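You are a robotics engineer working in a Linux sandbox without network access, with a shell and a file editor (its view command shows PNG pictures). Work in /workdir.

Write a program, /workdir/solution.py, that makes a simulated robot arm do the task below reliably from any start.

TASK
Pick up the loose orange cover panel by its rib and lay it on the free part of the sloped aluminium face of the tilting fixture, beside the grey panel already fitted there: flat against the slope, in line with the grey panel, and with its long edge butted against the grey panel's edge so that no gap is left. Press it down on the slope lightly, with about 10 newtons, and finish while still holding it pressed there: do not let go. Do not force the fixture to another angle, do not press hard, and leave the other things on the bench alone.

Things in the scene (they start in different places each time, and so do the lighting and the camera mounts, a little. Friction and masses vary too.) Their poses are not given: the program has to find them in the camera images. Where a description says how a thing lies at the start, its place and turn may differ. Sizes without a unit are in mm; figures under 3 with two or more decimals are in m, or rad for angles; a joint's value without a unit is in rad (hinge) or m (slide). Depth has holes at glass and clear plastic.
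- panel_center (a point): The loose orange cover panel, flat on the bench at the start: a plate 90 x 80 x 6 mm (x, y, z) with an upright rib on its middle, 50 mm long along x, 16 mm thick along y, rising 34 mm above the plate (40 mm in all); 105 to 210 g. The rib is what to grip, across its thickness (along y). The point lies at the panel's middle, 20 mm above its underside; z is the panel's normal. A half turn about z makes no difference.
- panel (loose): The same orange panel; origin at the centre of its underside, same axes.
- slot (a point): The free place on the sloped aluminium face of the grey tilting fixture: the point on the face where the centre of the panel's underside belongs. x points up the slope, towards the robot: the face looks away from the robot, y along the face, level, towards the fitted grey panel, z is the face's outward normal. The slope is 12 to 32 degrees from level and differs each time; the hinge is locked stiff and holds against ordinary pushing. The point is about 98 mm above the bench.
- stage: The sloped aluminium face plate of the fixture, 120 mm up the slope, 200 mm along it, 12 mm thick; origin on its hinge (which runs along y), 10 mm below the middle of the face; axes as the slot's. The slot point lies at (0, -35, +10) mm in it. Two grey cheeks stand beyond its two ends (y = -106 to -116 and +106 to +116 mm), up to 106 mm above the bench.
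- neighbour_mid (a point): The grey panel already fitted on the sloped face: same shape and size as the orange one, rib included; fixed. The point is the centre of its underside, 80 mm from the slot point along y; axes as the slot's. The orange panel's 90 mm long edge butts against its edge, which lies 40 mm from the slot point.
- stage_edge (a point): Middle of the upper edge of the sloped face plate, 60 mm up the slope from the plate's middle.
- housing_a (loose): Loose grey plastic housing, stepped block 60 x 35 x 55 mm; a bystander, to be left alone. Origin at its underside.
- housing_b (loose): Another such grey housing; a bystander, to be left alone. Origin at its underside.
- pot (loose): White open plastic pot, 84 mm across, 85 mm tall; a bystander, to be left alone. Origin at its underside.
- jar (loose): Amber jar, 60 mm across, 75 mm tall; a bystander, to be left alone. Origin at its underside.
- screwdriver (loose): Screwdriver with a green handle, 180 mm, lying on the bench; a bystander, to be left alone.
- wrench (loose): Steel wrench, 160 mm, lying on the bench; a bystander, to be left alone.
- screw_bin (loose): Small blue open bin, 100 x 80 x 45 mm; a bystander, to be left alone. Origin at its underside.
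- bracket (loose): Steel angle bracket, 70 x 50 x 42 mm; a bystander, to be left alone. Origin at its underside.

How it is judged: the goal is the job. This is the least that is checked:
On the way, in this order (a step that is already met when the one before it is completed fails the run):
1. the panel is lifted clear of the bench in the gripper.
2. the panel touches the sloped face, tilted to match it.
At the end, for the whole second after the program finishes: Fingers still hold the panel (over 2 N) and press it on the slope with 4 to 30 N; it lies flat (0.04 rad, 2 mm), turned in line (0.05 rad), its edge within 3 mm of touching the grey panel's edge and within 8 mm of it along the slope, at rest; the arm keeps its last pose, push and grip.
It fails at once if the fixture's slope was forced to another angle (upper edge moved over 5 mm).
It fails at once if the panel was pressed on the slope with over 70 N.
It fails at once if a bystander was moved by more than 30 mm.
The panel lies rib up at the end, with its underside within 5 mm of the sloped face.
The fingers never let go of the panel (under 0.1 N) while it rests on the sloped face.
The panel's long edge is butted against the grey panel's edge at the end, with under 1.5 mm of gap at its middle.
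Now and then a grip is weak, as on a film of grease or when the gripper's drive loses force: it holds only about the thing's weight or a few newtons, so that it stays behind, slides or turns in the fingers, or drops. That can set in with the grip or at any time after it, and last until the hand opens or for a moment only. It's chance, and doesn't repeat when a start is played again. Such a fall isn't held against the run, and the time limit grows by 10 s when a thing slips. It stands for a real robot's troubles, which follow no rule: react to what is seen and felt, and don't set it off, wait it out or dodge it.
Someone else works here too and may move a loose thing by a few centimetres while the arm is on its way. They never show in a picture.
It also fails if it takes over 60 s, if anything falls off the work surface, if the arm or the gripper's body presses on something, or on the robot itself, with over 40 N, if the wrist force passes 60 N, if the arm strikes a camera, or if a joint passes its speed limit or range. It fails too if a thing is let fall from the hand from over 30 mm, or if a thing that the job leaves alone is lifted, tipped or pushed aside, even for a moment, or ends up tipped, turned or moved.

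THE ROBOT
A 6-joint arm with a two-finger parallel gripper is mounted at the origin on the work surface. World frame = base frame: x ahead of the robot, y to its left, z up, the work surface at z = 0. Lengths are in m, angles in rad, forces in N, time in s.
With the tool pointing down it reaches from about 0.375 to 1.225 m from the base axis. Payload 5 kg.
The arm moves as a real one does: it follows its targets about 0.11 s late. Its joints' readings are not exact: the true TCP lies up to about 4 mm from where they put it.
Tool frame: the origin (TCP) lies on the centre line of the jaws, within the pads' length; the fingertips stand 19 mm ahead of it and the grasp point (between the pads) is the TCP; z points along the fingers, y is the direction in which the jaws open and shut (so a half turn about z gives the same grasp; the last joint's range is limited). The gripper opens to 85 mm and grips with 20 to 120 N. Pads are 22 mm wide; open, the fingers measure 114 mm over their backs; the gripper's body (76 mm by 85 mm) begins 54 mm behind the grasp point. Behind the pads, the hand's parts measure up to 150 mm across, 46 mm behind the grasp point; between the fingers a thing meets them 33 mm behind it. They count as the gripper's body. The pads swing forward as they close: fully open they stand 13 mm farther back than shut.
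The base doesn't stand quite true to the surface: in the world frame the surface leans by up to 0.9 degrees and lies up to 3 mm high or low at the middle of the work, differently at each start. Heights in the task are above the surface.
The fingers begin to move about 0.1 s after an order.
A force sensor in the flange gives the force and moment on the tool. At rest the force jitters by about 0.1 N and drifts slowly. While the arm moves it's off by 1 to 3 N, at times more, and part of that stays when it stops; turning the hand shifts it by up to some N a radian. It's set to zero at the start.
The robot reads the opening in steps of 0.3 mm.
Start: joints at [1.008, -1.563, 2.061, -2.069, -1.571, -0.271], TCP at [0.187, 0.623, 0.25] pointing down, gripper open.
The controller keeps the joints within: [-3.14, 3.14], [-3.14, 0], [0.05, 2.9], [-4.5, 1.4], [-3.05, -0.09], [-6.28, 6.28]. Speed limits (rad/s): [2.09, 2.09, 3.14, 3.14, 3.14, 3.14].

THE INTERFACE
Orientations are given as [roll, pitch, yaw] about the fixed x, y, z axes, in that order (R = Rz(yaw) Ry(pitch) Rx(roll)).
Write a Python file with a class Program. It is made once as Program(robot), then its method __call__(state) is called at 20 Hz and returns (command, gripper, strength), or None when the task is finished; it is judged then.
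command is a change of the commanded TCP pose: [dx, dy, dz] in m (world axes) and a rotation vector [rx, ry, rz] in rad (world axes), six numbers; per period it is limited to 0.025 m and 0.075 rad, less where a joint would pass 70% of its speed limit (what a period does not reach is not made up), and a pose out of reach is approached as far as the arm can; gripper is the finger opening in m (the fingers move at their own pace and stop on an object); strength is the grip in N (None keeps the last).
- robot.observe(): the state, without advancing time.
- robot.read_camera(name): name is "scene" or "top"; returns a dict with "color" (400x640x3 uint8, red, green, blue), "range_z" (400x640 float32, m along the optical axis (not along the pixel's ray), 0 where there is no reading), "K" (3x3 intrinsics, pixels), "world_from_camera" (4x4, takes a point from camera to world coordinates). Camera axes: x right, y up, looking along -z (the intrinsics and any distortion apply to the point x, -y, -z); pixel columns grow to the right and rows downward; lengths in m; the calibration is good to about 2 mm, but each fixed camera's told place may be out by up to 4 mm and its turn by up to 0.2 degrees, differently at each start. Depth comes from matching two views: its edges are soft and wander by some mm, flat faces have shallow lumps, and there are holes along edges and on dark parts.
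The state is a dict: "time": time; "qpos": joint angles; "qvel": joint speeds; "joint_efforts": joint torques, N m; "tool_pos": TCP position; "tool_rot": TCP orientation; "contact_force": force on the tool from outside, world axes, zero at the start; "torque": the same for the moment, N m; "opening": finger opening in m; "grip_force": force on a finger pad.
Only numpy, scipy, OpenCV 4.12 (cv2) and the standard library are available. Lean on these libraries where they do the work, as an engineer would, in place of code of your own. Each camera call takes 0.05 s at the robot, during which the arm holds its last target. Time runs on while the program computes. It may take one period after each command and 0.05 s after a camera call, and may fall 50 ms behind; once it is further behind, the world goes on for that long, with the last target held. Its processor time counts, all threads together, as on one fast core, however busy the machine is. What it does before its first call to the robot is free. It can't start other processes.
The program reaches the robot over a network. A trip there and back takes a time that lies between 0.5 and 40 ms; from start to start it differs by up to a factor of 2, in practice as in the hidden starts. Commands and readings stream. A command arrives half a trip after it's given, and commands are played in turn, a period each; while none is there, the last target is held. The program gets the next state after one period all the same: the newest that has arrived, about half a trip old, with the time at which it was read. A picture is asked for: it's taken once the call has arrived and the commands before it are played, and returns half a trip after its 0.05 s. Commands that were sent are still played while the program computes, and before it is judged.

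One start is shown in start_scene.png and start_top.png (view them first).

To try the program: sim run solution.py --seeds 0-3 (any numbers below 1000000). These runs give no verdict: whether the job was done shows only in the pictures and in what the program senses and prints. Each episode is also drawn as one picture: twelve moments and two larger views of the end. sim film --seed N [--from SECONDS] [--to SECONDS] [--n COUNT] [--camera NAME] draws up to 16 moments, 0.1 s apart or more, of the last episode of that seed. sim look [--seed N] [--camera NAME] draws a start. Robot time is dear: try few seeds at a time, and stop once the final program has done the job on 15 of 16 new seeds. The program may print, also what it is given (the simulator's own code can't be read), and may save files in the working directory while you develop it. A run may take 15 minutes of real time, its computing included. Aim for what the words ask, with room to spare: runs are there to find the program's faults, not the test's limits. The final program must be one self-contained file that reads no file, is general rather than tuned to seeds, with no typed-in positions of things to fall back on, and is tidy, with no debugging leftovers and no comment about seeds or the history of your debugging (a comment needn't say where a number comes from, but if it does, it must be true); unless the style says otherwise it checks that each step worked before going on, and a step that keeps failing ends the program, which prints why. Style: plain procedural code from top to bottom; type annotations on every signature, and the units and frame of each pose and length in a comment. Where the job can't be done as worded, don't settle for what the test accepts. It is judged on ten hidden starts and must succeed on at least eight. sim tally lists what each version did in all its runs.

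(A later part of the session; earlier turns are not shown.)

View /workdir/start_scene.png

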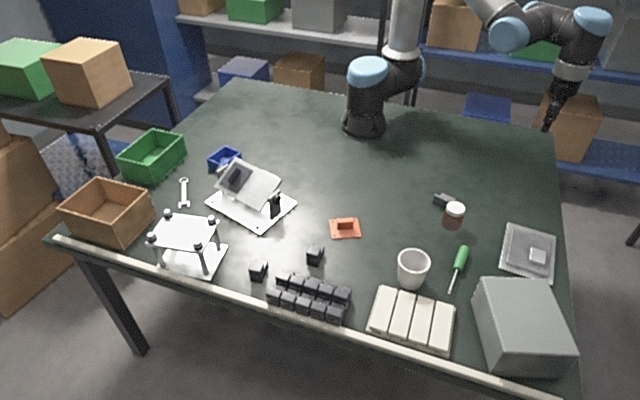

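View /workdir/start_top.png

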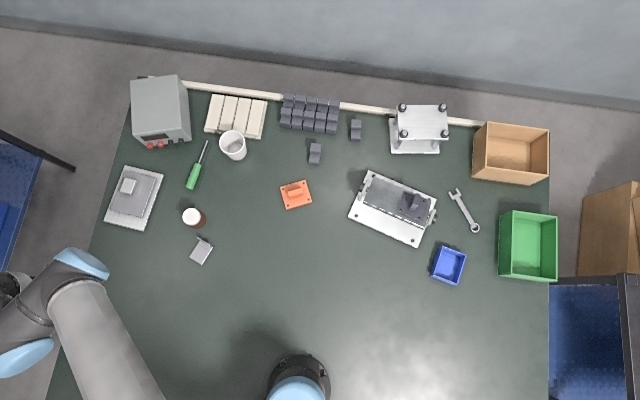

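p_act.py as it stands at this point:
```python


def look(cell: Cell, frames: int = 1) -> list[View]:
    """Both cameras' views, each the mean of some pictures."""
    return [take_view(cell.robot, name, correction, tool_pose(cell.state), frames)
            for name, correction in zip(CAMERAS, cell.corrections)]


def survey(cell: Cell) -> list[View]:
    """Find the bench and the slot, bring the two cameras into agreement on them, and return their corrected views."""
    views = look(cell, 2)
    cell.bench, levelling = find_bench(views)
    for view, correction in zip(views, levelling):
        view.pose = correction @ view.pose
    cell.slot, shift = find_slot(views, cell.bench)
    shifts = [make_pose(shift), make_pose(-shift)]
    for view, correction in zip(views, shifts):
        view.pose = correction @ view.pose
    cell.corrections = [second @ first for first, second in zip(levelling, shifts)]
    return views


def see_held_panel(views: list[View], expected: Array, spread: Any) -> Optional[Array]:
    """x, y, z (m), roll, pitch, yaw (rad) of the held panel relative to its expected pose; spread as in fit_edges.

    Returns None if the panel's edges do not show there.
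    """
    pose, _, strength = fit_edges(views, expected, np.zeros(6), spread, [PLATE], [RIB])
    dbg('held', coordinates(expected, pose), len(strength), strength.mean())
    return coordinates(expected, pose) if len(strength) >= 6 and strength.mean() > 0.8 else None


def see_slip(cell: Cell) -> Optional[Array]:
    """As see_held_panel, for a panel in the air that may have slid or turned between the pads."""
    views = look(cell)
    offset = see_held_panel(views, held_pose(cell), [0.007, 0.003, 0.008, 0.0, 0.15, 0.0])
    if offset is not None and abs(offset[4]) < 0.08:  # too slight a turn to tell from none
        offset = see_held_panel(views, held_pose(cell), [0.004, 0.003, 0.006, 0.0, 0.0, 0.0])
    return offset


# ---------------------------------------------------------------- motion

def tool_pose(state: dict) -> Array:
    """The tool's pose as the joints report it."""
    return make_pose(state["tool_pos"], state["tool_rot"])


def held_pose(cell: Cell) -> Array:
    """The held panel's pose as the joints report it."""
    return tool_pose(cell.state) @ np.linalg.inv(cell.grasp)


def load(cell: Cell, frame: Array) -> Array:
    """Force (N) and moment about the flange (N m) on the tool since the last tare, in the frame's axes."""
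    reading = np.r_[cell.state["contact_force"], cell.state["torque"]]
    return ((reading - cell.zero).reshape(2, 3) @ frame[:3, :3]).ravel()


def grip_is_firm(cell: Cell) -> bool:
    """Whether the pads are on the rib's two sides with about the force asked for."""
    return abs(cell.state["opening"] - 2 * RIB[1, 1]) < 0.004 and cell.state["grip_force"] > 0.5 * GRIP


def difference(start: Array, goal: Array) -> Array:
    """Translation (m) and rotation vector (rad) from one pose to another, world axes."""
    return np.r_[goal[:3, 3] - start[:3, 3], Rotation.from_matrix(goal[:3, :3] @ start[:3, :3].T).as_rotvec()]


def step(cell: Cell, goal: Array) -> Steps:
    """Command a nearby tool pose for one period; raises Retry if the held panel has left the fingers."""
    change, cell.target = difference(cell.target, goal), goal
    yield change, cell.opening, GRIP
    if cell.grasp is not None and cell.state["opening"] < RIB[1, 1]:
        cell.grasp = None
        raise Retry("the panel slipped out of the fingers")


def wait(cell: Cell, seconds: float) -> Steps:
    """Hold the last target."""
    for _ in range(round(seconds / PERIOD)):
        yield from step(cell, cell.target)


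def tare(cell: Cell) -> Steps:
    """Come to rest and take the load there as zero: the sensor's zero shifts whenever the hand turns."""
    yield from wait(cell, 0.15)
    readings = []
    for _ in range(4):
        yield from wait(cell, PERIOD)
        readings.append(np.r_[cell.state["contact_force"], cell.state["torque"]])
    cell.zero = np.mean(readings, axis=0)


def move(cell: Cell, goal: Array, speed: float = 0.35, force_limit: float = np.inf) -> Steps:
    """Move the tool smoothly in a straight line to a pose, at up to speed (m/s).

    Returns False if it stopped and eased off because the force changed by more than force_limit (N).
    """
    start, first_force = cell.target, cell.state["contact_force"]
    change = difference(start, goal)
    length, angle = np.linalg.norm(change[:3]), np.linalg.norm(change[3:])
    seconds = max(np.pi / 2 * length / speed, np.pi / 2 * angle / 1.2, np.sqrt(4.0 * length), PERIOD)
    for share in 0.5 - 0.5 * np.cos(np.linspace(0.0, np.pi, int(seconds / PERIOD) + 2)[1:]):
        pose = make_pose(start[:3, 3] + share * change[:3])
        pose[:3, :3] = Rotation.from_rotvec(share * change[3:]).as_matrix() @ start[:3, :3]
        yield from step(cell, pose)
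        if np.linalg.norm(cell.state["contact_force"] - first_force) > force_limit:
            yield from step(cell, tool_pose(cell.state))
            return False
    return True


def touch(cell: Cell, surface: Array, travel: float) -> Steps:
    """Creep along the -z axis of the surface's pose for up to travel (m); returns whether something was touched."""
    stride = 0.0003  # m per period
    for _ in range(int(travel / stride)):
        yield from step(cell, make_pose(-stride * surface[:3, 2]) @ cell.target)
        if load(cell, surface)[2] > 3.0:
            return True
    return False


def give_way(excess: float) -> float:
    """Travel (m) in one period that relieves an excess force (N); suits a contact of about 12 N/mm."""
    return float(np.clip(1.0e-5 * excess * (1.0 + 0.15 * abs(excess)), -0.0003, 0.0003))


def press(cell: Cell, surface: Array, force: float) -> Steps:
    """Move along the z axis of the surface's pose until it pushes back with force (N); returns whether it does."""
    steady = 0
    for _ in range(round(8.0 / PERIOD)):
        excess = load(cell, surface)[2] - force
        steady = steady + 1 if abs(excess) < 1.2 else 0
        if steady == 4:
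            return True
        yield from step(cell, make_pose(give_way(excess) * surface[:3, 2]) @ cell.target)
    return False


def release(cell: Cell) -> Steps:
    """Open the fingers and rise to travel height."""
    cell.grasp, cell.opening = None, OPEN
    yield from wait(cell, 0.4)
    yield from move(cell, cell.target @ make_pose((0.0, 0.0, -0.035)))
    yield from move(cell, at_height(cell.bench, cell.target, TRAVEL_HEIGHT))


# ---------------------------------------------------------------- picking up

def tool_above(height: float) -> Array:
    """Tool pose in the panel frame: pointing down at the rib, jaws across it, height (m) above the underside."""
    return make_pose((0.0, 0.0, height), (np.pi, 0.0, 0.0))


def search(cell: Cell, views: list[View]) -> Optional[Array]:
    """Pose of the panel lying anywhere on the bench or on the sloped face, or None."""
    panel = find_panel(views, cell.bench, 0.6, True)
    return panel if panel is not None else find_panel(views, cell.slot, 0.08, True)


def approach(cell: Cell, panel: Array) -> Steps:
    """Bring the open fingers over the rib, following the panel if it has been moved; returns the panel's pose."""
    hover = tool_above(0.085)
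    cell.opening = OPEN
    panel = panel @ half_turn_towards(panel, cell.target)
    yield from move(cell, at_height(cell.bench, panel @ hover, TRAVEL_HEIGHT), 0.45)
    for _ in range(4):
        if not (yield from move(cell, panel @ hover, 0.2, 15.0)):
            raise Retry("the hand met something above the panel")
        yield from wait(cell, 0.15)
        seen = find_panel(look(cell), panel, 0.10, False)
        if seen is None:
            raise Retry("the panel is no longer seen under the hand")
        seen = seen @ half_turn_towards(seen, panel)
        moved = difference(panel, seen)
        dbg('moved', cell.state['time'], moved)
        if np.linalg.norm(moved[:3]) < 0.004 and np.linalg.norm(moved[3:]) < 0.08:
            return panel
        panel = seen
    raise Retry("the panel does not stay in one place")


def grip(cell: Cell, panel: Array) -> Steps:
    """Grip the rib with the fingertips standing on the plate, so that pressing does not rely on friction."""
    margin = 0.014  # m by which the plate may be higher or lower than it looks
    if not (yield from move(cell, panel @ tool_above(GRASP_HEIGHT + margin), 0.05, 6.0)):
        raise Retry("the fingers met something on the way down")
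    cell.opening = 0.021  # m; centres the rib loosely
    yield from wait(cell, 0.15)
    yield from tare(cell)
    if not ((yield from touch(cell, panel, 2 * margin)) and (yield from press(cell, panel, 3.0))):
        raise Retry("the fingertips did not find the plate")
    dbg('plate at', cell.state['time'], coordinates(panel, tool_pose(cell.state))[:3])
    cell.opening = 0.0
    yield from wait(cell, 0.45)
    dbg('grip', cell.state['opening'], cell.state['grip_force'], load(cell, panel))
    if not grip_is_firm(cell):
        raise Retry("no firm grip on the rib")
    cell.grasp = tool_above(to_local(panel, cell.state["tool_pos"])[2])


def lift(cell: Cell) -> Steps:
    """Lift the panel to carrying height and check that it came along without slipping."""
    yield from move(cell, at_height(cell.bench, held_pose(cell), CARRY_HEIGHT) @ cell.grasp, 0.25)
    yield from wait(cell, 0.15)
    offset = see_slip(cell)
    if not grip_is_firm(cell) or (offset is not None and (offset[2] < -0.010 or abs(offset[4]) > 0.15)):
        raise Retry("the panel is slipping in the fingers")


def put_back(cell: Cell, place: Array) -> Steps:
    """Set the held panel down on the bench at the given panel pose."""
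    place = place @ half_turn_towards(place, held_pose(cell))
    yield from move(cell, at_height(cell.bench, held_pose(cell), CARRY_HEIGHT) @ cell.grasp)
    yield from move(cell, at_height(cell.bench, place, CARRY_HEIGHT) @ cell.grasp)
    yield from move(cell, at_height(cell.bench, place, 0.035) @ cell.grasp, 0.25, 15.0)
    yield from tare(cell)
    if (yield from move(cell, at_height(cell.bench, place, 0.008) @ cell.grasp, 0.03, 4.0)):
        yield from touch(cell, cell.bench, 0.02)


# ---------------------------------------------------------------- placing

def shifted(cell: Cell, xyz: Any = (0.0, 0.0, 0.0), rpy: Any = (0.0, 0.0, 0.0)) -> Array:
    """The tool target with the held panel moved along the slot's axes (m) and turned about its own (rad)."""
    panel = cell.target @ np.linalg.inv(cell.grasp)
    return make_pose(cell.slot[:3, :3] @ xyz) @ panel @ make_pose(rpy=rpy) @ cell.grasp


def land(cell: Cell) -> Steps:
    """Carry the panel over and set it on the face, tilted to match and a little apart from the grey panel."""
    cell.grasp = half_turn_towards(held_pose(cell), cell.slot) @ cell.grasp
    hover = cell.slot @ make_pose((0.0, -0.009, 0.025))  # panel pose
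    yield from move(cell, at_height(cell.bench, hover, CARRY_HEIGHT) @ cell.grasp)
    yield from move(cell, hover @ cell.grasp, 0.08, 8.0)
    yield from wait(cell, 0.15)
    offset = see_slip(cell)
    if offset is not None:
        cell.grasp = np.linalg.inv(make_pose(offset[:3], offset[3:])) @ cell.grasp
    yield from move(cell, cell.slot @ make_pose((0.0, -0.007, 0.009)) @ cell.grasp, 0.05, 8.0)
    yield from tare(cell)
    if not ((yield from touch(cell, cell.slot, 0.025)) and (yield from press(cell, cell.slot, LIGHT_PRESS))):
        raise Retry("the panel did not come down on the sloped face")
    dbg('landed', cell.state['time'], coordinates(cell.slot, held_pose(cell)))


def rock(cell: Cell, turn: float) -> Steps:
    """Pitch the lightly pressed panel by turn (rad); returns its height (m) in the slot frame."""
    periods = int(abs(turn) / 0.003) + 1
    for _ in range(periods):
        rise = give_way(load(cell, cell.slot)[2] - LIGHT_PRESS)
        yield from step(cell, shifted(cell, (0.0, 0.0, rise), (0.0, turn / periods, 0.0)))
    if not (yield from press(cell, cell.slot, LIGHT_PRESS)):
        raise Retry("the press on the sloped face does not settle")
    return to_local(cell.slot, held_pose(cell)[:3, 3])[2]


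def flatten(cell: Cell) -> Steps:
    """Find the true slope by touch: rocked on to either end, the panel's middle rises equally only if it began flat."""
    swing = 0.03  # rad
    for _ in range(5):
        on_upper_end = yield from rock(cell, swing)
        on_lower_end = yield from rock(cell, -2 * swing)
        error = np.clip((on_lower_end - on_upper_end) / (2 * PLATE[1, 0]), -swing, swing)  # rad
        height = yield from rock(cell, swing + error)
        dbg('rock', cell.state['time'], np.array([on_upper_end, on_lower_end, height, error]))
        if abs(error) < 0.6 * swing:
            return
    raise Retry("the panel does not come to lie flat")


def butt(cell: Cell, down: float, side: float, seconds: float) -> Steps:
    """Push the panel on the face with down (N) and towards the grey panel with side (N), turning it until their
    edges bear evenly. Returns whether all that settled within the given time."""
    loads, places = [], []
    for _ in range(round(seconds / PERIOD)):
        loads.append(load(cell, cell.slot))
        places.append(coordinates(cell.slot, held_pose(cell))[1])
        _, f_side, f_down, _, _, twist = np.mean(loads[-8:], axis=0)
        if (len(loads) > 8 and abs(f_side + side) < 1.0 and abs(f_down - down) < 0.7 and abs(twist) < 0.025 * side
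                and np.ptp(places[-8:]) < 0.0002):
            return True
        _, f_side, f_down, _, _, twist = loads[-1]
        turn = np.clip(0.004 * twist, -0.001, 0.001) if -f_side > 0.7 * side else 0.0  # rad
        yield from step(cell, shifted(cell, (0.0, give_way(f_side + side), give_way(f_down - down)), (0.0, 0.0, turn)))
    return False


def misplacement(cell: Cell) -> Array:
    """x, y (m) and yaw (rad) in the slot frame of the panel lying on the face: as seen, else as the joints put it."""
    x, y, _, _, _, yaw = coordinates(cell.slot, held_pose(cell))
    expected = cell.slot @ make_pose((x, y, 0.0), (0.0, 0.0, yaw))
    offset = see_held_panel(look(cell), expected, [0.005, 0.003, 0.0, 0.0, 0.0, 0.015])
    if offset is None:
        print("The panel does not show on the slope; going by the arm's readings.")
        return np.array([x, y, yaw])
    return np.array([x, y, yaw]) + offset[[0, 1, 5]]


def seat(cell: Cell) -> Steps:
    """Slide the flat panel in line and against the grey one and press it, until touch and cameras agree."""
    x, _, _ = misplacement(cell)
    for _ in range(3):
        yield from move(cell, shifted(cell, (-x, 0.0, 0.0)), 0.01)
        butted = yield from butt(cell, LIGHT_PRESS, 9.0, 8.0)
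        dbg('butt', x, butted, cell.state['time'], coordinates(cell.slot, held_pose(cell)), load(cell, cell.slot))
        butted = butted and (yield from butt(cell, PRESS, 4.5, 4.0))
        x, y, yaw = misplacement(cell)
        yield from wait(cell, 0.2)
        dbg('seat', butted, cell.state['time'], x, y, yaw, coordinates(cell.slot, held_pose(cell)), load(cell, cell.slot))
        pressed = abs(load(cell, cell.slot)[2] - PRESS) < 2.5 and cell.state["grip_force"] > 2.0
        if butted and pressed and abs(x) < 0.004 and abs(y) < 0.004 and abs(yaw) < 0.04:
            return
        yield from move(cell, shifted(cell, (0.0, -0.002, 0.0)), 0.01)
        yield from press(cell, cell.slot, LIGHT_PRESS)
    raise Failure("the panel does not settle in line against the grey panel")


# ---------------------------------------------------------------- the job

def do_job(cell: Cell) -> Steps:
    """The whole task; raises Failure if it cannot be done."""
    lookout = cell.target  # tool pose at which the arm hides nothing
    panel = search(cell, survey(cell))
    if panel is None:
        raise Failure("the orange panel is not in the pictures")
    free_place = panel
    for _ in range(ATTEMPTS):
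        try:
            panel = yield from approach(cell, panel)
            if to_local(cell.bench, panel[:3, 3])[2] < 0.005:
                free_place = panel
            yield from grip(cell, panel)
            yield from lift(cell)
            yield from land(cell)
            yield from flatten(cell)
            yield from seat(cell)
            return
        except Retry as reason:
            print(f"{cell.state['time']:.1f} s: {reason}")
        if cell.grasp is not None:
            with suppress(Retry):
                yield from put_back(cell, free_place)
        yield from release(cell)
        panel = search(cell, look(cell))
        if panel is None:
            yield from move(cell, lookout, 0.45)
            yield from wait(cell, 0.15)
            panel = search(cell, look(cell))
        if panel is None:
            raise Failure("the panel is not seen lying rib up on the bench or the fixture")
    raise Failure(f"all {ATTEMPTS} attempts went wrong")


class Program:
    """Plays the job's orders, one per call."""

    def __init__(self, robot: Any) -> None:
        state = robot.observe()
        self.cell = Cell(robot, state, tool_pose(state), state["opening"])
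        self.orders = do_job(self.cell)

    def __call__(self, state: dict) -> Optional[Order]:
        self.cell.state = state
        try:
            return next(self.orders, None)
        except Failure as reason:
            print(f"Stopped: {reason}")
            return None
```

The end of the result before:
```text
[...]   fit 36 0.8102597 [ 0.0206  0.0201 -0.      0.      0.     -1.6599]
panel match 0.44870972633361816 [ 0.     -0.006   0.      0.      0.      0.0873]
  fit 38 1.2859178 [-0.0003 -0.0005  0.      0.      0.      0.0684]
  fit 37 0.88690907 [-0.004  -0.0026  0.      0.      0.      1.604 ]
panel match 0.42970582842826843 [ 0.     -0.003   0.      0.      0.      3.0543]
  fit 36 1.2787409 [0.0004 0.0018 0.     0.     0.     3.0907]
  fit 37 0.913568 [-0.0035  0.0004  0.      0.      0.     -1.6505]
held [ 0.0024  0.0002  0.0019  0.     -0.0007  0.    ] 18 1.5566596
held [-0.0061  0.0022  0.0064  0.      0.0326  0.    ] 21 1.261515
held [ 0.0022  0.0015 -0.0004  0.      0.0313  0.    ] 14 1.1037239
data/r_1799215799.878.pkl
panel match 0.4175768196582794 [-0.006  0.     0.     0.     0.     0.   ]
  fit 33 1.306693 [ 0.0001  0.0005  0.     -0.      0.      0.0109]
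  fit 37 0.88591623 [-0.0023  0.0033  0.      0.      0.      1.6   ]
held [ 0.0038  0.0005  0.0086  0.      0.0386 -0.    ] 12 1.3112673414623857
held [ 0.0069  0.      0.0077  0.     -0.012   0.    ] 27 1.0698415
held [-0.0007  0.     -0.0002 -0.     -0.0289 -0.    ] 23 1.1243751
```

```bash
cd /workdir; sed -i 's/np.linalg.norm(moved\[3:\]) < 0.08/np.linalg.norm(moved[3:]) < 0.12/' p_act.py
cat > p_inj.py <<'E'

_Q=Program
class Program(_Q):
    left=None
    def __call__(s,st):
        o=_Q.__call__(s,st);c=s.cell
        if s.left is None and c.grasp is not None:
            p=held_pose(c)[:3,3];dist=np.linalg.norm(p[:2]-c.slot[:2,3]);h=to_local(c.slot,p)[2]
            if WHEN: s.left=N;print('INJECT',st['time'],dist,h)
        if s.left and o is not None:
            s.left-=1;o=(o[0],WIDTH,o[2])
        return o
E
mk(){ cat p_head.py p_vis.py p_act.py p_dbg.py > $1; sed "s/WHEN/$2/;s/=N;/=$3;/;s/WIDTH/$4/" p_inj.py >> $1; }
cat p_head.py p_vis.py p_act.py p_dbg.py > dev.py
mk inj1.py "dist<0.22 and to_local(c.bench,p)[2]>0.1" 6 0.03; mk inj2.py "dist<0.03 and h<0.028" 6 0.03
sim run dev.py --seeds 4-7 | grep -v "  fit \|panel match"; sim run inj1.py --seeds 8-9; sim run inj2.py --seeds 10-11
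```

```text
seed 4: stopped at 38.67 s: the program stopped with an error, or used up its computing time (38.67 s, 2.69 s of it while the program computed)
  peaks (forces smoothed over 0.04 s; joint_speed as a share of its limit): {'wrist_N': 1.31, 'joint_speed': 0.4}
  printed:
    Traceback (most recent call last):
      File "/workdir/dev.py", line 751, in __call__
        pickle.dump(dict(log=LOG,pics=PICS,slot=s.cell.slot,bench=s.cell.bench,cor=s.cell.corrections),open(fn,'wb'))
        ~~~~~~~~~~~^^^^^^^^^^^^^^^^^^^^^^^^^^^^^^^^^^^^^^^^^^^^^^^^^^^^^^^^^^^^^^^^^^^^^^^^^^^^^^^^^^^^^^^^^^^^^^^^^^
    OSError: [Errno 27] File too large
    slot 199 1.2174 242.2617
    4.2 s: the panel is no longer seen under the hand
    11.8 s: the panel is no longer seen under the hand
    19.2 s: the panel is no longer seen under the hand
    26.8 s: the panel is no longer seen under the hand
    34.4 s: the panel is no longer seen under the hand
    Stopped: all 5 attempts went wrong
    /workdir/data/r_1799216027.661.pkl min grip 999
seed 5: ran (28.46 s, 0.33 s of it while the program computed)
  peaks (forces smoothed over 0.04 s; joint_speed as a share of its limit): {'wrist_N': 15.68, 'joint_speed': 0.52}
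  printed:
    slot 202 1.4526 293.4154
    moved 3.9667 [-0.001   0.0008  0.     -0.      0.0003 -0.0273]
    plate at 9.4333 [-0.0001 -0.0001  0.0244]
    grip 0.015 80.8446 [ 0.9217 -0.8815  7.0562  0.1389 -0.075  -0.0145]
    held [ 0.0004  0.0007  0.0021  0.     -0.0073 -0.    ] 13 1.3413
    held [ 0.0002  0.0007  0.0019  0.      0.     -0.    ] 13 1.3388
    held [ 0.0025  0.0019  0.001  -0.      0.0348 -0.    ] 11 1.0703
    held [ 0.003   0.0018  0.0015  0.      0.     -0.    ] 11 1.0618
    landed 15.6833 [-0.0005 -0.007   0.0022  0.      0.0013 -0.    ]
    rock 19.7833 [0.0017 0.0034 0.0015 0.0195]
    rock 23.4333 [0.0025 0.0026 0.0015 0.0007]
    held [-0.0017  0.0013  0.      0.      0.     -0.0026] 10 1.4347
    butt -0.0019 True 26.2083 [ 0.0016 -0.0009  0.0014 -0.0011  0.0212 -0.0014] [ -0.0499 -10.3168   6.321   -3.0732   0.1338  -0.0041]
    held [-0.0018  0.0011  0.      0.      0.     -0.0017] 10 1.4701
    seat True 27.125 -0.0002 0.0 -0.0038 [ 0.0015 -0.0011  0.0013 -0.0005  0.0214 -0.0021] [ 2.9065 -4.0206  9.6826 -1.5623 -0.7078  0.0169]
    /workdir/data/r_1799216000.065.pkl min grip 78.37768944144045
seed 6: ran (31.23 s, 0.35 s of it while the program computed)
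  peaks (forces smoothed over 0.04 s; joint_speed as a share of its limit): {'wrist_N': 16.16, 'joint_speed': 0.37}
  printed:
    slot 197 1.2134 239.0329
    moved 3.6833 [ 0.0017 -0.0009 -0.      0.0002 -0.      0.0268]
    plate at 9.2667 [ 0.0001 -0.0001  0.0242]
    grip 0.015 79.6661 [ 0.2778 -0.3638  8.0166  0.3993  0.0333  0.0144]
    held [-0.0021 -0.0003 -0.0009  0.      0.0046  0.    ] 12 1.2505
    held [-0.0012 -0.0007 -0.0001  0.      0.      0.    ] 12 1.2464
    held [-0.0014  0.0027 -0.0002 -0.      0.0051 -0.    ] 20 1.412
    held [-0.0011  0.0025 -0.0001 -0.      0.     -0.    ] 20 1.4102
    landed 16.7333 [-0.0004 -0.0069 -0.0013  0.0001  0.0013 -0.0001]
    rock 21.4333 [-0.0024 -0.     -0.0023  0.0263]
    rock 25.4333 [-0.0014 -0.0012 -0.0024  0.0027]
    held [ 0.0011  0.0004 -0.      0.      0.      0.0002] 18 1.2215
    butt 0.0009 True 28.6167 [-0.0011 -0.0001 -0.0023 -0.0006  0.0299  0.0033] [-0.1082 -9.2181  5.6156 -2.3648  0.1034  0.016 ]
    held [0.0011 0.     0.     0.     0.     0.001 ] 18 1.2143
    seat True 29.8917 -0.0001 -0.0002 0.0039 [-0.0012 -0.0002 -0.0024 -0.      0.0304  0.0029] [ 2.3546 -3.8592  9.6406 -0.8049 -0.5184 -0.0242]
    /workdir/data/r_1799216003.808.pkl min grip 77.93706622622267
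seed 7: ran (24.97 s, 0.39 s of it while the program computed)
  peaks (forces smoothed over 0.04 s; joint_speed as a share of its limit): {'wrist_N': 13.82, 'joint_speed': 0.36}
  printed:
    slot 202 1.4484 292.5745
    moved 3.825 [-0.0001 -0.001  -0.      0.      0.0001 -0.0043]
    plate at 9.0 [ 0.0002 -0.      0.0265]
    grip 0.015 81.0681 [-0.1972 -0.1656  6.8005  0.304   0.0481  0.018 ]
    held [-0.0012 -0.0025 -0.0011 -0.     -0.0172  0.    ] 12 1.7179
    held [-0.0003 -0.003   0.0007 -0.      0.      0.    ] 12 1.7227
    held [-0.0038  0.0015  0.0026  0.     -0.0156 -0.    ] 24 1.169
    held [-0.004   0.0014  0.0031  0.      0.     -0.    ] 24 1.1662
    landed 15.7917 [-0.0004 -0.007   0.0019  0.      0.0013 -0.    ]
    rock 19.6417 [0.0029 0.003  0.0019 0.0018]
    held [ 0.0033  0.0004  0.     -0.      0.      0.0021] 18 1.3648
    butt 0.0031 True 22.6667 [-0.0035 -0.0008  0.0019 -0.0008  0.0032 -0.0018] [-1.8717 -8.8168  5.5512 -2.1737  0.6989 -0.1184]
    held [ 0.0033  0.0008 -0.      0.      0.     -0.0014] 18 1.3952
    seat True 23.6417 -0.0002 -0.0001 -0.0055 [-0.0035 -0.001   0.0018 -0.0003  0.0033 -0.004 ] [ 2.7406 -4.6737 10.0087 -0.9897 -0.4291 -0.0254]
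    /workdir/data/r_1799215991.735.pkl min grip 79.13031161565726
seed 4 drawn, picture: /workdir/pics/film_18_4.png
seed 5 drawn, picture: /workdir/pics/film_18_5.png
seed 6 drawn, picture: /workdir/pics/film_18_6.png
seed 7 drawn, picture: /workdir/pics/film_18_7.png
4 run
seed 8: stopped at 50.12 s: the program stopped with an error, or used up its computing time (50.12 s, 0.92 s of it while the program computed)
  peaks (forces smoothed over 0.04 s; joint_speed as a share of its limit): {'wrist_N': 22.17, 'joint_speed': 0.52}; upsets: ['panel was moved 16 mm at 2.7 s']
  printed:
    Traceback (most recent call last):
      File "/workdir/inj1.py", line 758, in __call__
        o=_Q.__call__(s,st);c=s.cell
      File "/workdir/inj1.py", line 751, in __call__
        pickle.dump(dict(log=LOG,pics=PICS,slot=s.cell.slot,bench=s.cell.bench,cor=s.cell.corrections),open(fn,'wb'))
        ~~~~~~~~~~~^^^^^^^^^^^^^^^^^^^^^^^^^^^^^^^^^^^^^^^^^^^^^^^^^^^^^^^^^^^^^^^^^^^^^^^^^^^^^^^^^^^^^^^^^^^^^^^^^^
    OSError: [Errno 27] File too large
    slot 208 1.1899 247.5055
    panel match 0.8244 [0.088  0.085  0.     0.     0.     2.2689]
      fit 73 1.3606 [0.088  0.0842 0.     0.     0.     2.2681]
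      fit 73 1.3718 [ 0.0883  0.0844  0.0012 -0.0024 -0.0163  2.2727]
      fit 76 0.7639 [ 0.0925  0.0846  0.      0.      0.     -2.4255]
      fit 76 0.8484 [ 0.0938  0.0826  0.0058 -0.0485  0.1094 -2.4769]
    panel match 0.4051 [ 0.003  -0.018   0.      0.      0.      3.0543]
      fit 34 1.2777 [ 0.0054 -0.0156  0.      0.      0.      3.0945]
      fit 32 0.831 [ 0.0012 -0.0175  0.      0.      0.     -1.6021]
    moved 3.925 [ 0.0084  0.0142 -0.0001 -0.0001 -0.0001 -0.047 ]
    panel match 0.4041 [-0.003  -0.003   0.      0.      0.      3.0543]
      fit 31 1.305 [-0.0004 -0.0008  0.      0.      0.      3.125 ]
      fit 31 0.8287 [-0.0034 -0.003  -0.      0.      0.     -1.5754]
    moved 4.5583 [ 0.0009  0.0002 -0.     -0.     -0.     -0.0166]
    plate at 10.1917 [-0.0001 -0.0001  0.0258]
    grip 0.015 79.4392 [ 0.3128 -0.3599  7.5911  0.1972 -0.1479 -0.0186]
    INJECT 11.3917 0.21081683704959558 -0.013493090593434506
    held [ 0.0053 -0.0006  0.0011  0.      0.0014  0.    ] 15 0.2155
    11.7 s: the panel is slipping in the fingers
    panel match 0.4209 [0.103  0.112  0.     0.     0.     2.7053]
      fit 39 1.4036 [ 0.0984  0.1127 -0.      0.      0.      2.7017]
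      fit 39 1.4075 [0.0991 0.1127 0.001  0.0102 0.0076 2.7   ]
      fit 38 0.959 [ 0.1028  0.1139 -0.      0.      0.     -2.0084]
      fit 38 1.0577 [ 0.1029  0.115   0.0036 -0.084   0.037  -2.0242]
    panel match 0.3933 [-0.006  -0.003   0.      0.      0.      0.0873]
      fit 33 1.3308 [-0.0007  0.0001  0.      0.      0.      0.0339]
      fit 36 0.9289 [-0.0037 -0.0025 -0.      0.      0.      1.6038]
    moved 15.25 [ 0.0006 -0.0004 -0.      0.0001  0.0001  0.0339]
    plate at 20.7833 [-0.0001 -0.0001  0.0257]
    grip 0.0158 19.8593 [-0.7356 -0.5183  3.4013 -0.1299  0.2192  0.0024]
    21.2 s: no firm grip on the rib
    panel match 0.4199 [0.1    0.109  0.     0.     0.     2.7053]
      fit 41 1.4148 [0.0975 0.1097 0.     0.     0.     2.7092]
      fit 41 1.4233 [ 0.0977  0.1097  0.0009  0.023  -0.0015  2.7039]
      fit 39 0.9774 [ 0.1012  0.1111 -0.      0.      0.     -1.996 ]
      fit 39 1.0789 [ 0.102   0.1112  0.0048 -0.1058  0.0393 -1.9894]
    panel match 0.4049 [-0.006 -0.003  0.     0.     0.     0.   ]
      fit 33 1.3428 [-0.0004 -0.     -0.     -0.      0.      0.0032]
      fit 36 0.9024 [-0.004  -0.0017 -0.      0.      0.      1.5799]
    moved 24.475 [ 0.0003 -0.0001 -0.      0.      0.      0.0032]
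    plate at 30.0083 [-0.0001 -0.0001  0.0257]
    grip 0.015 81.7059 [ 0.5211 -0.2897  6.7845 -0.1216 -0.1538 -0.0069]
    held [-0.0015  0.0012  0.0052  0.     -0.0157 -0.    ] 13 1.3848
    held [-0.0006  0.0019  0.0038  0.      0.     -0.    ] 13 1.3804
    held [0.0002 0.0045 0.0006 0.     0.0322 0.    ] 21 1.3368
    held [ 0.0004  0.0046 -0.0003  0.      0.      0.    ] 21 1.3369
    landed 36.7333 [-0.0003 -0.0069  0.0008  0.0002  0.0012 -0.0002]
    rock 41.3833 [-0.0005  0.0021 -0.0004  0.0286]
    rock 45.5833 [-0.0007  0.0008 -0.0011  0.0166]
    held [ 0.0004  0.0005  0.      0.     -0.      0.0008] 19 1.3497
    butt 0.0003 True 48.7167 [-0.0004 -0.0002 -0.0011 -0.0003  0.0459  0.0073] [ 1.1417 -8.8313  6.3773 -2.2303 -0.2781 -0.0779]
    held [ 0.0015  0.0002 -0.     -0.      0.      0.0015] 19 1.2741
    seat True 50.1 0.001 -0.0001 0.0076 [-0.0005 -0.0004 -0.0011  0.0002  0.0464  0.006 ] [ 3.7215 -4.6708  9.5872 -1.21   -0.958  -0.0059]
    /workdir/data/r_1799216125.053.pkl min grip 0.0
seed 9: stopped at 17.23 s: the arm or the gripper's body pressed on something with over 40 N (gripper body on fixture_c1) (17.23 s, 0.74 s of it while the program computed)
  peaks (forces smoothed over 0.04 s; joint_speed as a share of its limit): {'wrist_N': 42.88, 'joint_speed': 0.37}; upsets: ['panel was moved 22 mm at 2.6 s']
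  printed:
    slot 208 1.3484 280.4641
    panel match 0.8085 [0.196  0.136  0.     0.     0.     0.4363]
      fit 78 1.3663 [0.1948 0.1363 0.     0.     0.     0.3986]
      fit 78 1.432 [ 0.1943  0.136   0.004   0.0101 -0.0092  0.4006]
      fit 80 0.8837 [0.1935 0.1321 0.     0.     0.     1.9692]
      fit 80 0.9538 [ 0.1908  0.1308 -0.0005  0.1069  0.0403  1.9796]
    panel match 0.341 [-0.012  -0.003   0.      0.      0.      1.5708]
      fit 28 0.8329 [-0.013  -0.0055 -0.      0.      0.      1.5594]
      fit 28 1.1857 [-0.0196 -0.0036 -0.      0.      0.      3.1367]
    moved 3.8917 [-0.0167 -0.011   0.0002 -0.     -0.     -0.0049]
    panel match 0.3957 [0.003  0.     0.     0.     0.     1.5708]
      fit 35 0.9261 [-0.0026 -0.0023 -0.      0.      0.      1.5648]
      fit 31 1.3139 [-0.0051  0.0001 -0.      0.      0.     -3.1393]
    moved 4.5 [-0.0047 -0.0018  0.      0.      0.      0.0023]
    panel match 0.3812 [0.006 0.    0.    0.    0.    0.   ]
      fit 34 1.3681 [-0.0005  0.0001 -0.     -0.      0.      0.0012]
      fit 35 0.933 [ 0.0027 -0.0019  0.      0.      0.      1.5644]
    moved 4.9583 [-0.0005 -0.0001  0.      0.      0.      0.0012]
    plate at 10.2167 [ 0.0001 -0.      0.0253]
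    grip 0.015 80.8367 [-0.2332 -0.1884  7.5863  0.2762  0.07    0.0167]
    held [-0.0018 -0.003   0.0008  0.     -0.0321 -0.    ] 12 1.5817
    held [-0.0018 -0.0032  0.0024  0.      0.     -0.    ] 12 1.5832
    INJECT 12.525 0.21943768423844262 0.023556220914061295
    13.1 s: the panel slipped out of the fingers
    panel match 0.7325 [ 0.217  -0.035   0.      0.      0.      0.0873]
      fit 73 1.3062 [ 0.2202 -0.0333 -0.      0.      0.      0.0101]
      fit 73 1.3461 [ 0.2202 -0.0329  0.0027  0.005   0.0032  0.0095]
      fit 70 0.9383 [ 0.2144 -0.0362  0.      0.      0.      1.5655]
      fit 70 1.0536 [ 0.216  -0.0352  0.0052 -0.0864 -0.1216  1.586 ]
    panel match 0.3705 [0.003  0.     0.     0.     0.     1.5708]
      fit 35 0.8833 [ 0.0004 -0.0036  0.      0.      0.      1.5659]
      fit 28 1.2067 [-0.0001 -0.0012 -0.      0.      0.      3.1389]
    moved 16.4333 [-0.0001 -0.0012  0.     -0.     -0.     -0.0027]
seed 8 drawn, picture: /workdir/pics/film_20_8.png
seed 9 drawn, picture: /workdir/pics/film_20_9.png
2 run
seed 10: stopped at 44.62 s: the program stopped with an error, or used up its computing time (44.62 s, 0.68 s of it while the program computed)
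  peaks (forces smoothed over 0.04 s; joint_speed as a share of its limit): {'wrist_N': 18.09, 'joint_speed': 0.5}
  printed:
    Traceback (most recent call last):
      File "/workdir/inj2.py", line 758, in __call__
        o=_Q.__call__(s,st);c=s.cell
      File "/workdir/inj2.py", line 751, in __call__
        pickle.dump(dict(log=LOG,pics=PICS,slot=s.cell.slot,bench=s.cell.bench,cor=s.cell.corrections),open(fn,'wb'))
        ~~~~~~~~~~~^^^^^^^^^^^^^^^^^^^^^^^^^^^^^^^^^^^^^^^^^^^^^^^^^^^^^^^^^^^^^^^^^^^^^^^^^^^^^^^^^^^^^^^^^^^^^^^^^^
    OSError: [Errno 27] File too large
    slot 204 1.3198 269.2475
    panel match 0.8161 [0.022  0.124  0.     0.     0.     2.0071]
      fit 75 1.2846 [0.0228 0.1232 0.     0.     0.     2.0142]
      fit 75 1.2938 [ 0.0227  0.1233  0.0007 -0.0095 -0.0487  2.015 ]
      fit 76 0.7537 [ 0.0178  0.1258  0.      0.      0.     -2.6959]
      fit 76 0.8344 [ 0.0215  0.1175 -0.0017 -0.0021  0.1281 -2.692 ]
    panel match 0.4674 [-0.003  -0.003   0.      0.      0.      3.0543]
      fit 38 1.4549 [ 0.0001 -0.0001 -0.      0.      0.      3.1211]
      fit 40 0.9514 [-0.0056 -0.0024 -0.      0.      0.     -1.5894]
    moved 3.475 [ 0.0001  0.0001  0.     -0.0002  0.0002 -0.0204]
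    plate at 8.85 [-0.     -0.0001  0.0267]
    grip 0.0155 33.3302 [-0.5176  0.1921  6.437   0.3156  0.0647 -0.0212]
    9.3 s: no firm grip on the rib
    panel match 0.5313 [0.025  0.121  0.     0.     0.     2.0071]
      fit 44 1.4742 [ 0.0238  0.1235 -0.      0.      0.      2.0195]
      fit 44 1.4818 [0.0245 0.1236 0.0016 0.0031 0.0028 2.0076]
      fit 48 0.8724 [ 0.0274  0.1192  0.      0.      0.     -2.6728]
      fit 48 1.0334 [ 0.0286  0.1189  0.0042  0.0082  0.12   -2.6808]
    panel match 0.4657 [-0.003  -0.003   0.      0.      0.      3.0543]
      fit 38 1.4645 [-0.0001 -0.0002  0.      0.      0.      3.1227]
      fit 40 0.9387 [-0.0057 -0.0017  0.      0.      0.     -1.5694]
    moved 12.425 [ 0.0002  0.     -0.     -0.0002  0.0001 -0.0189]
    plate at 17.5917 [-0.0001 -0.0001  0.0267]
    grip 0.015 78.9742 [ 0.403   0.7362 10.8583  0.6269 -0.2079 -0.0189]
    held [-0.0011  0.0001  0.0039 -0.     -0.0152  0.    ] 21 1.2581
    held [-0.0012  0.0006  0.0034  0.      0.      0.    ] 21 1.2582
    INJECT 21.3583 0.012237039182451998 0.02679930795814997
    held [ 0.0011  0.0016 -0.0012 -0.      0.073  -0.    ] 17 1.0692
    held [ 0.0026  0.0017 -0.0011 -0.      0.     -0.    ] 17 1.0458
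    22.1 s: the panel slipped out of the fingers
    panel match 0.3732 [ 0.25   -0.131   0.      0.      0.      0.0873]
      fit 38 1.3026 [ 0.2476 -0.1322  0.      0.      0.      0.0449]
      fit 38 1.3106 [ 0.2485 -0.1319  0.0012 -0.0223  0.0023  0.0376]
      fit 39 0.874 [ 0.2495 -0.1356  0.      0.      0.      1.6409]
      fit 39 0.9528 [ 0.2497 -0.1342  0.0031  0.0858 -0.0396  1.6003]
    panel match 0.3774 [-0.009   0.      0.      0.      0.      1.5708]
      fit 38 0.8838 [-0.004   0.0037 -0.      0.      0.      1.5705]
      fit 32 1.2347 [-0.0011 -0.0003  0.      0.      0.      3.1325]
    moved 25.5583 [ 0.001   0.0003 -0.     -0.0001  0.0001 -0.0091]
    plate at 30.5833 [-0.0002  0.0001  0.0268]
    grip 0.015 81.4997 [-0.7649  0.1487  6.6431 -0.3055  0.0004 -0.0081]
    held [ 0.0009  0.0011  0.0041 -0.     -0.0486 -0.    ] 12 1.2611
    held [ 0.      0.0014  0.003  -0.      0.     -0.    ] 12 1.2435
    held [-0.0004  0.0025 -0.0004 -0.     -0.001  -0.    ] 17 1.1156
    held [-0.0002  0.0022  0.0001 -0.      0.     -0.    ] 17 1.1119
    landed 36.9167 [-0.0004 -0.0069  0.0005  0.0002  0.001  -0.0001]
    rock 40.2167 [ 0.0017  0.0005  0.0012 -0.0131]
    held [-0.0034  0.0012  0.      0.      0.     -0.0049] 17 1.1691
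    butt -0.0038 True 43.4333 [ 0.0035 -0.0012  0.0012 -0.0008 -0.0123 -0.0008] [-1.6953 -9.7166  5.9591 -2.6071  0.2497 -0.0039]
    held [-0.0025  0.001   0.     -0.      0.      0.0002] 17 1.2321
    seat True 44.6 0.001 -0.0003 -0.0007 [ 0.0035 -0.0013  0.0011 -0.0001 -0.0121 -0.001 ] [ 1.4422 -4.8926 10.2251 -1.2257 -0.8274  0.0234]
    /workdir/data/r_1799216224.297.pkl min grip 0.0
seed 11: stopped at 36.09 s: the program stopped with an error, or used up its computing time (36.09 s, 0.51 s of it while the program computed)
  peaks (forces smoothed over 0.04 s; joint_speed as a share of its limit): {'wrist_N': 13.64, 'joint_speed': 0.44}
  printed:
    Traceback (most recent call last):
      File "/workdir/inj2.py", line 758, in __call__
        o=_Q.__call__(s,st);c=s.cell
      File "/workdir/inj2.py", line 751, in __call__
        pickle.dump(dict(log=LOG,pics=PICS,slot=s.cell.slot,bench=s.cell.bench,cor=s.cell.corrections),open(fn,'wb'))
        ~~~~~~~~~~~^^^^^^^^^^^^^^^^^^^^^^^^^^^^^^^^^^^^^^^^^^^^^^^^^^^^^^^^^^^^^^^^^^^^^^^^^^^^^^^^^^^^^^^^^^^^^^^^^^
    OSError: [Errno 27] File too large
    slot 208 1.2228 254.3416
    panel match 0.7911 [0.268  0.067  0.     0.     0.     1.6581]
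      fit 80 1.1812 [0.2676 0.0657 0.     0.     0.     1.6671]
      fit 80 1.2063 [ 0.2686  0.066  -0.0019  0.0039 -0.0067  1.6821]
      fit 78 0.6732 [ 0.2674  0.0708  0.      0.      0.     -3.0766]
      fit 78 0.7459 [ 0.2707  0.0604  0.0036 -0.0805 -0.0249 -3.0509]
    panel match 0.3169 [ 0.     -0.006   0.      0.      0.      0.0873]
      fit 29 1.2793 [ 0.0001 -0.0035  0.      0.      0.      0.045 ]
      fit 24 0.7559 [ 0.0036 -0.0011  0.      0.      0.      1.6165]
    moved 4.2667 [ 0.0034  0.0004  0.     -0.0002  0.0003  0.045 ]
    plate at 9.6833 [-0.     -0.0002  0.0244]
    grip 0.015 79.839 [ 0.2233 -0.3284  7.0063  0.1359 -0.0332  0.0034]
    held [-0.0005  0.0006  0.0019 -0.      0.0641 -0.    ] 14 1.2632
    held [-0.0003  0.0009  0.0017  0.      0.     -0.    ] 14 1.2249
    INJECT 14.0917 0.011096764799683979 0.02713051892505221
    held [ 0.0018  0.0019  0.0057 -0.      0.0444 -0.    ] 15 1.3062
    held [ 0.0019  0.0021  0.0054 -0.      0.     -0.    ] 15 1.2843
    14.8 s: the panel slipped out of the fingers
    panel match 0.4344 [ 0.13   -0.374   0.      0.      0.      2.4435]
      fit 39 1.5526 [ 0.1275 -0.376   0.      0.      0.      2.5079]
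      fit 39 1.6043 [ 0.1289 -0.3746  0.0024 -0.0278 -0.0167  2.4817]
      fit 44 0.9407 [ 0.1281 -0.3818  0.      0.      0.     -2.2122]
      fit 44 1.1364 [ 0.1217 -0.3756  0.0029  0.0468  0.0538 -2.1877]
    panel match 0.3947 [-0.003  -0.009   0.      0.      0.      3.0543]
      fit 35 1.363 [-0.0003 -0.0034  0.      0.      0.      3.0922]
      fit 37 0.7383 [-0.0033 -0.0025  0.      0.      0.     -1.5739]
    moved 18.2167 [ 0.0023  0.0026 -0.      0.0003 -0.0003 -0.0494]
    plate at 23.7333 [-0.0002  0.      0.0239]
    grip 0.015 81.2966 [ 0.2736 -0.2136  6.746  -0.3107 -0.026   0.0081]
    held [-0.0039  0.0006  0.0056 -0.      0.0863 -0.    ] 14 1.3476
    held [-0.0033  0.0006  0.0062  0.     -0.0114 -0.    ] 13 1.316
    held [-0.0027  0.0018  0.0049  0.      0.     -0.    ] 13 1.312
    landed 29.35 [-0.0004 -0.0068  0.0056  0.0003  0.0013 -0.0001]
    rock 33.35 [0.0062 0.0068 0.0054 0.0062]
    held [ 0.      0.0039  0.      0.      0.     -0.0012] 13 1.529
    butt -0.0002 True 35.1167 [-0.0001 -0.0042  0.0054 -0.0008  0.0071  0.0034] [-2.0207 -9.7161  5.7133 -2.707   0.7624  0.0035]
    held [ 0.001   0.0034  0.     -0.      0.     -0.0012] 13 1.5104
    seat True 36.075 0.0009 -0.0008 0.0016 [-0.0001 -0.0042  0.0053 -0.      0.0073  0.0029] [ 2.864  -4.3552  9.7825 -1.3996 -0.4478  0.0147]
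    /workdir/data/r_1799216199.800.pkl min grip 0.0
seed 10 drawn, picture: /workdir/pics/film_22_10.png
seed 11 drawn, picture: /workdir/pics/film_22_11.png
2 run
```

View /workdir/pics/film_18_4.png

View /workdir/pics/film_20_9.png

View /workdir/pics/film_22_11.png

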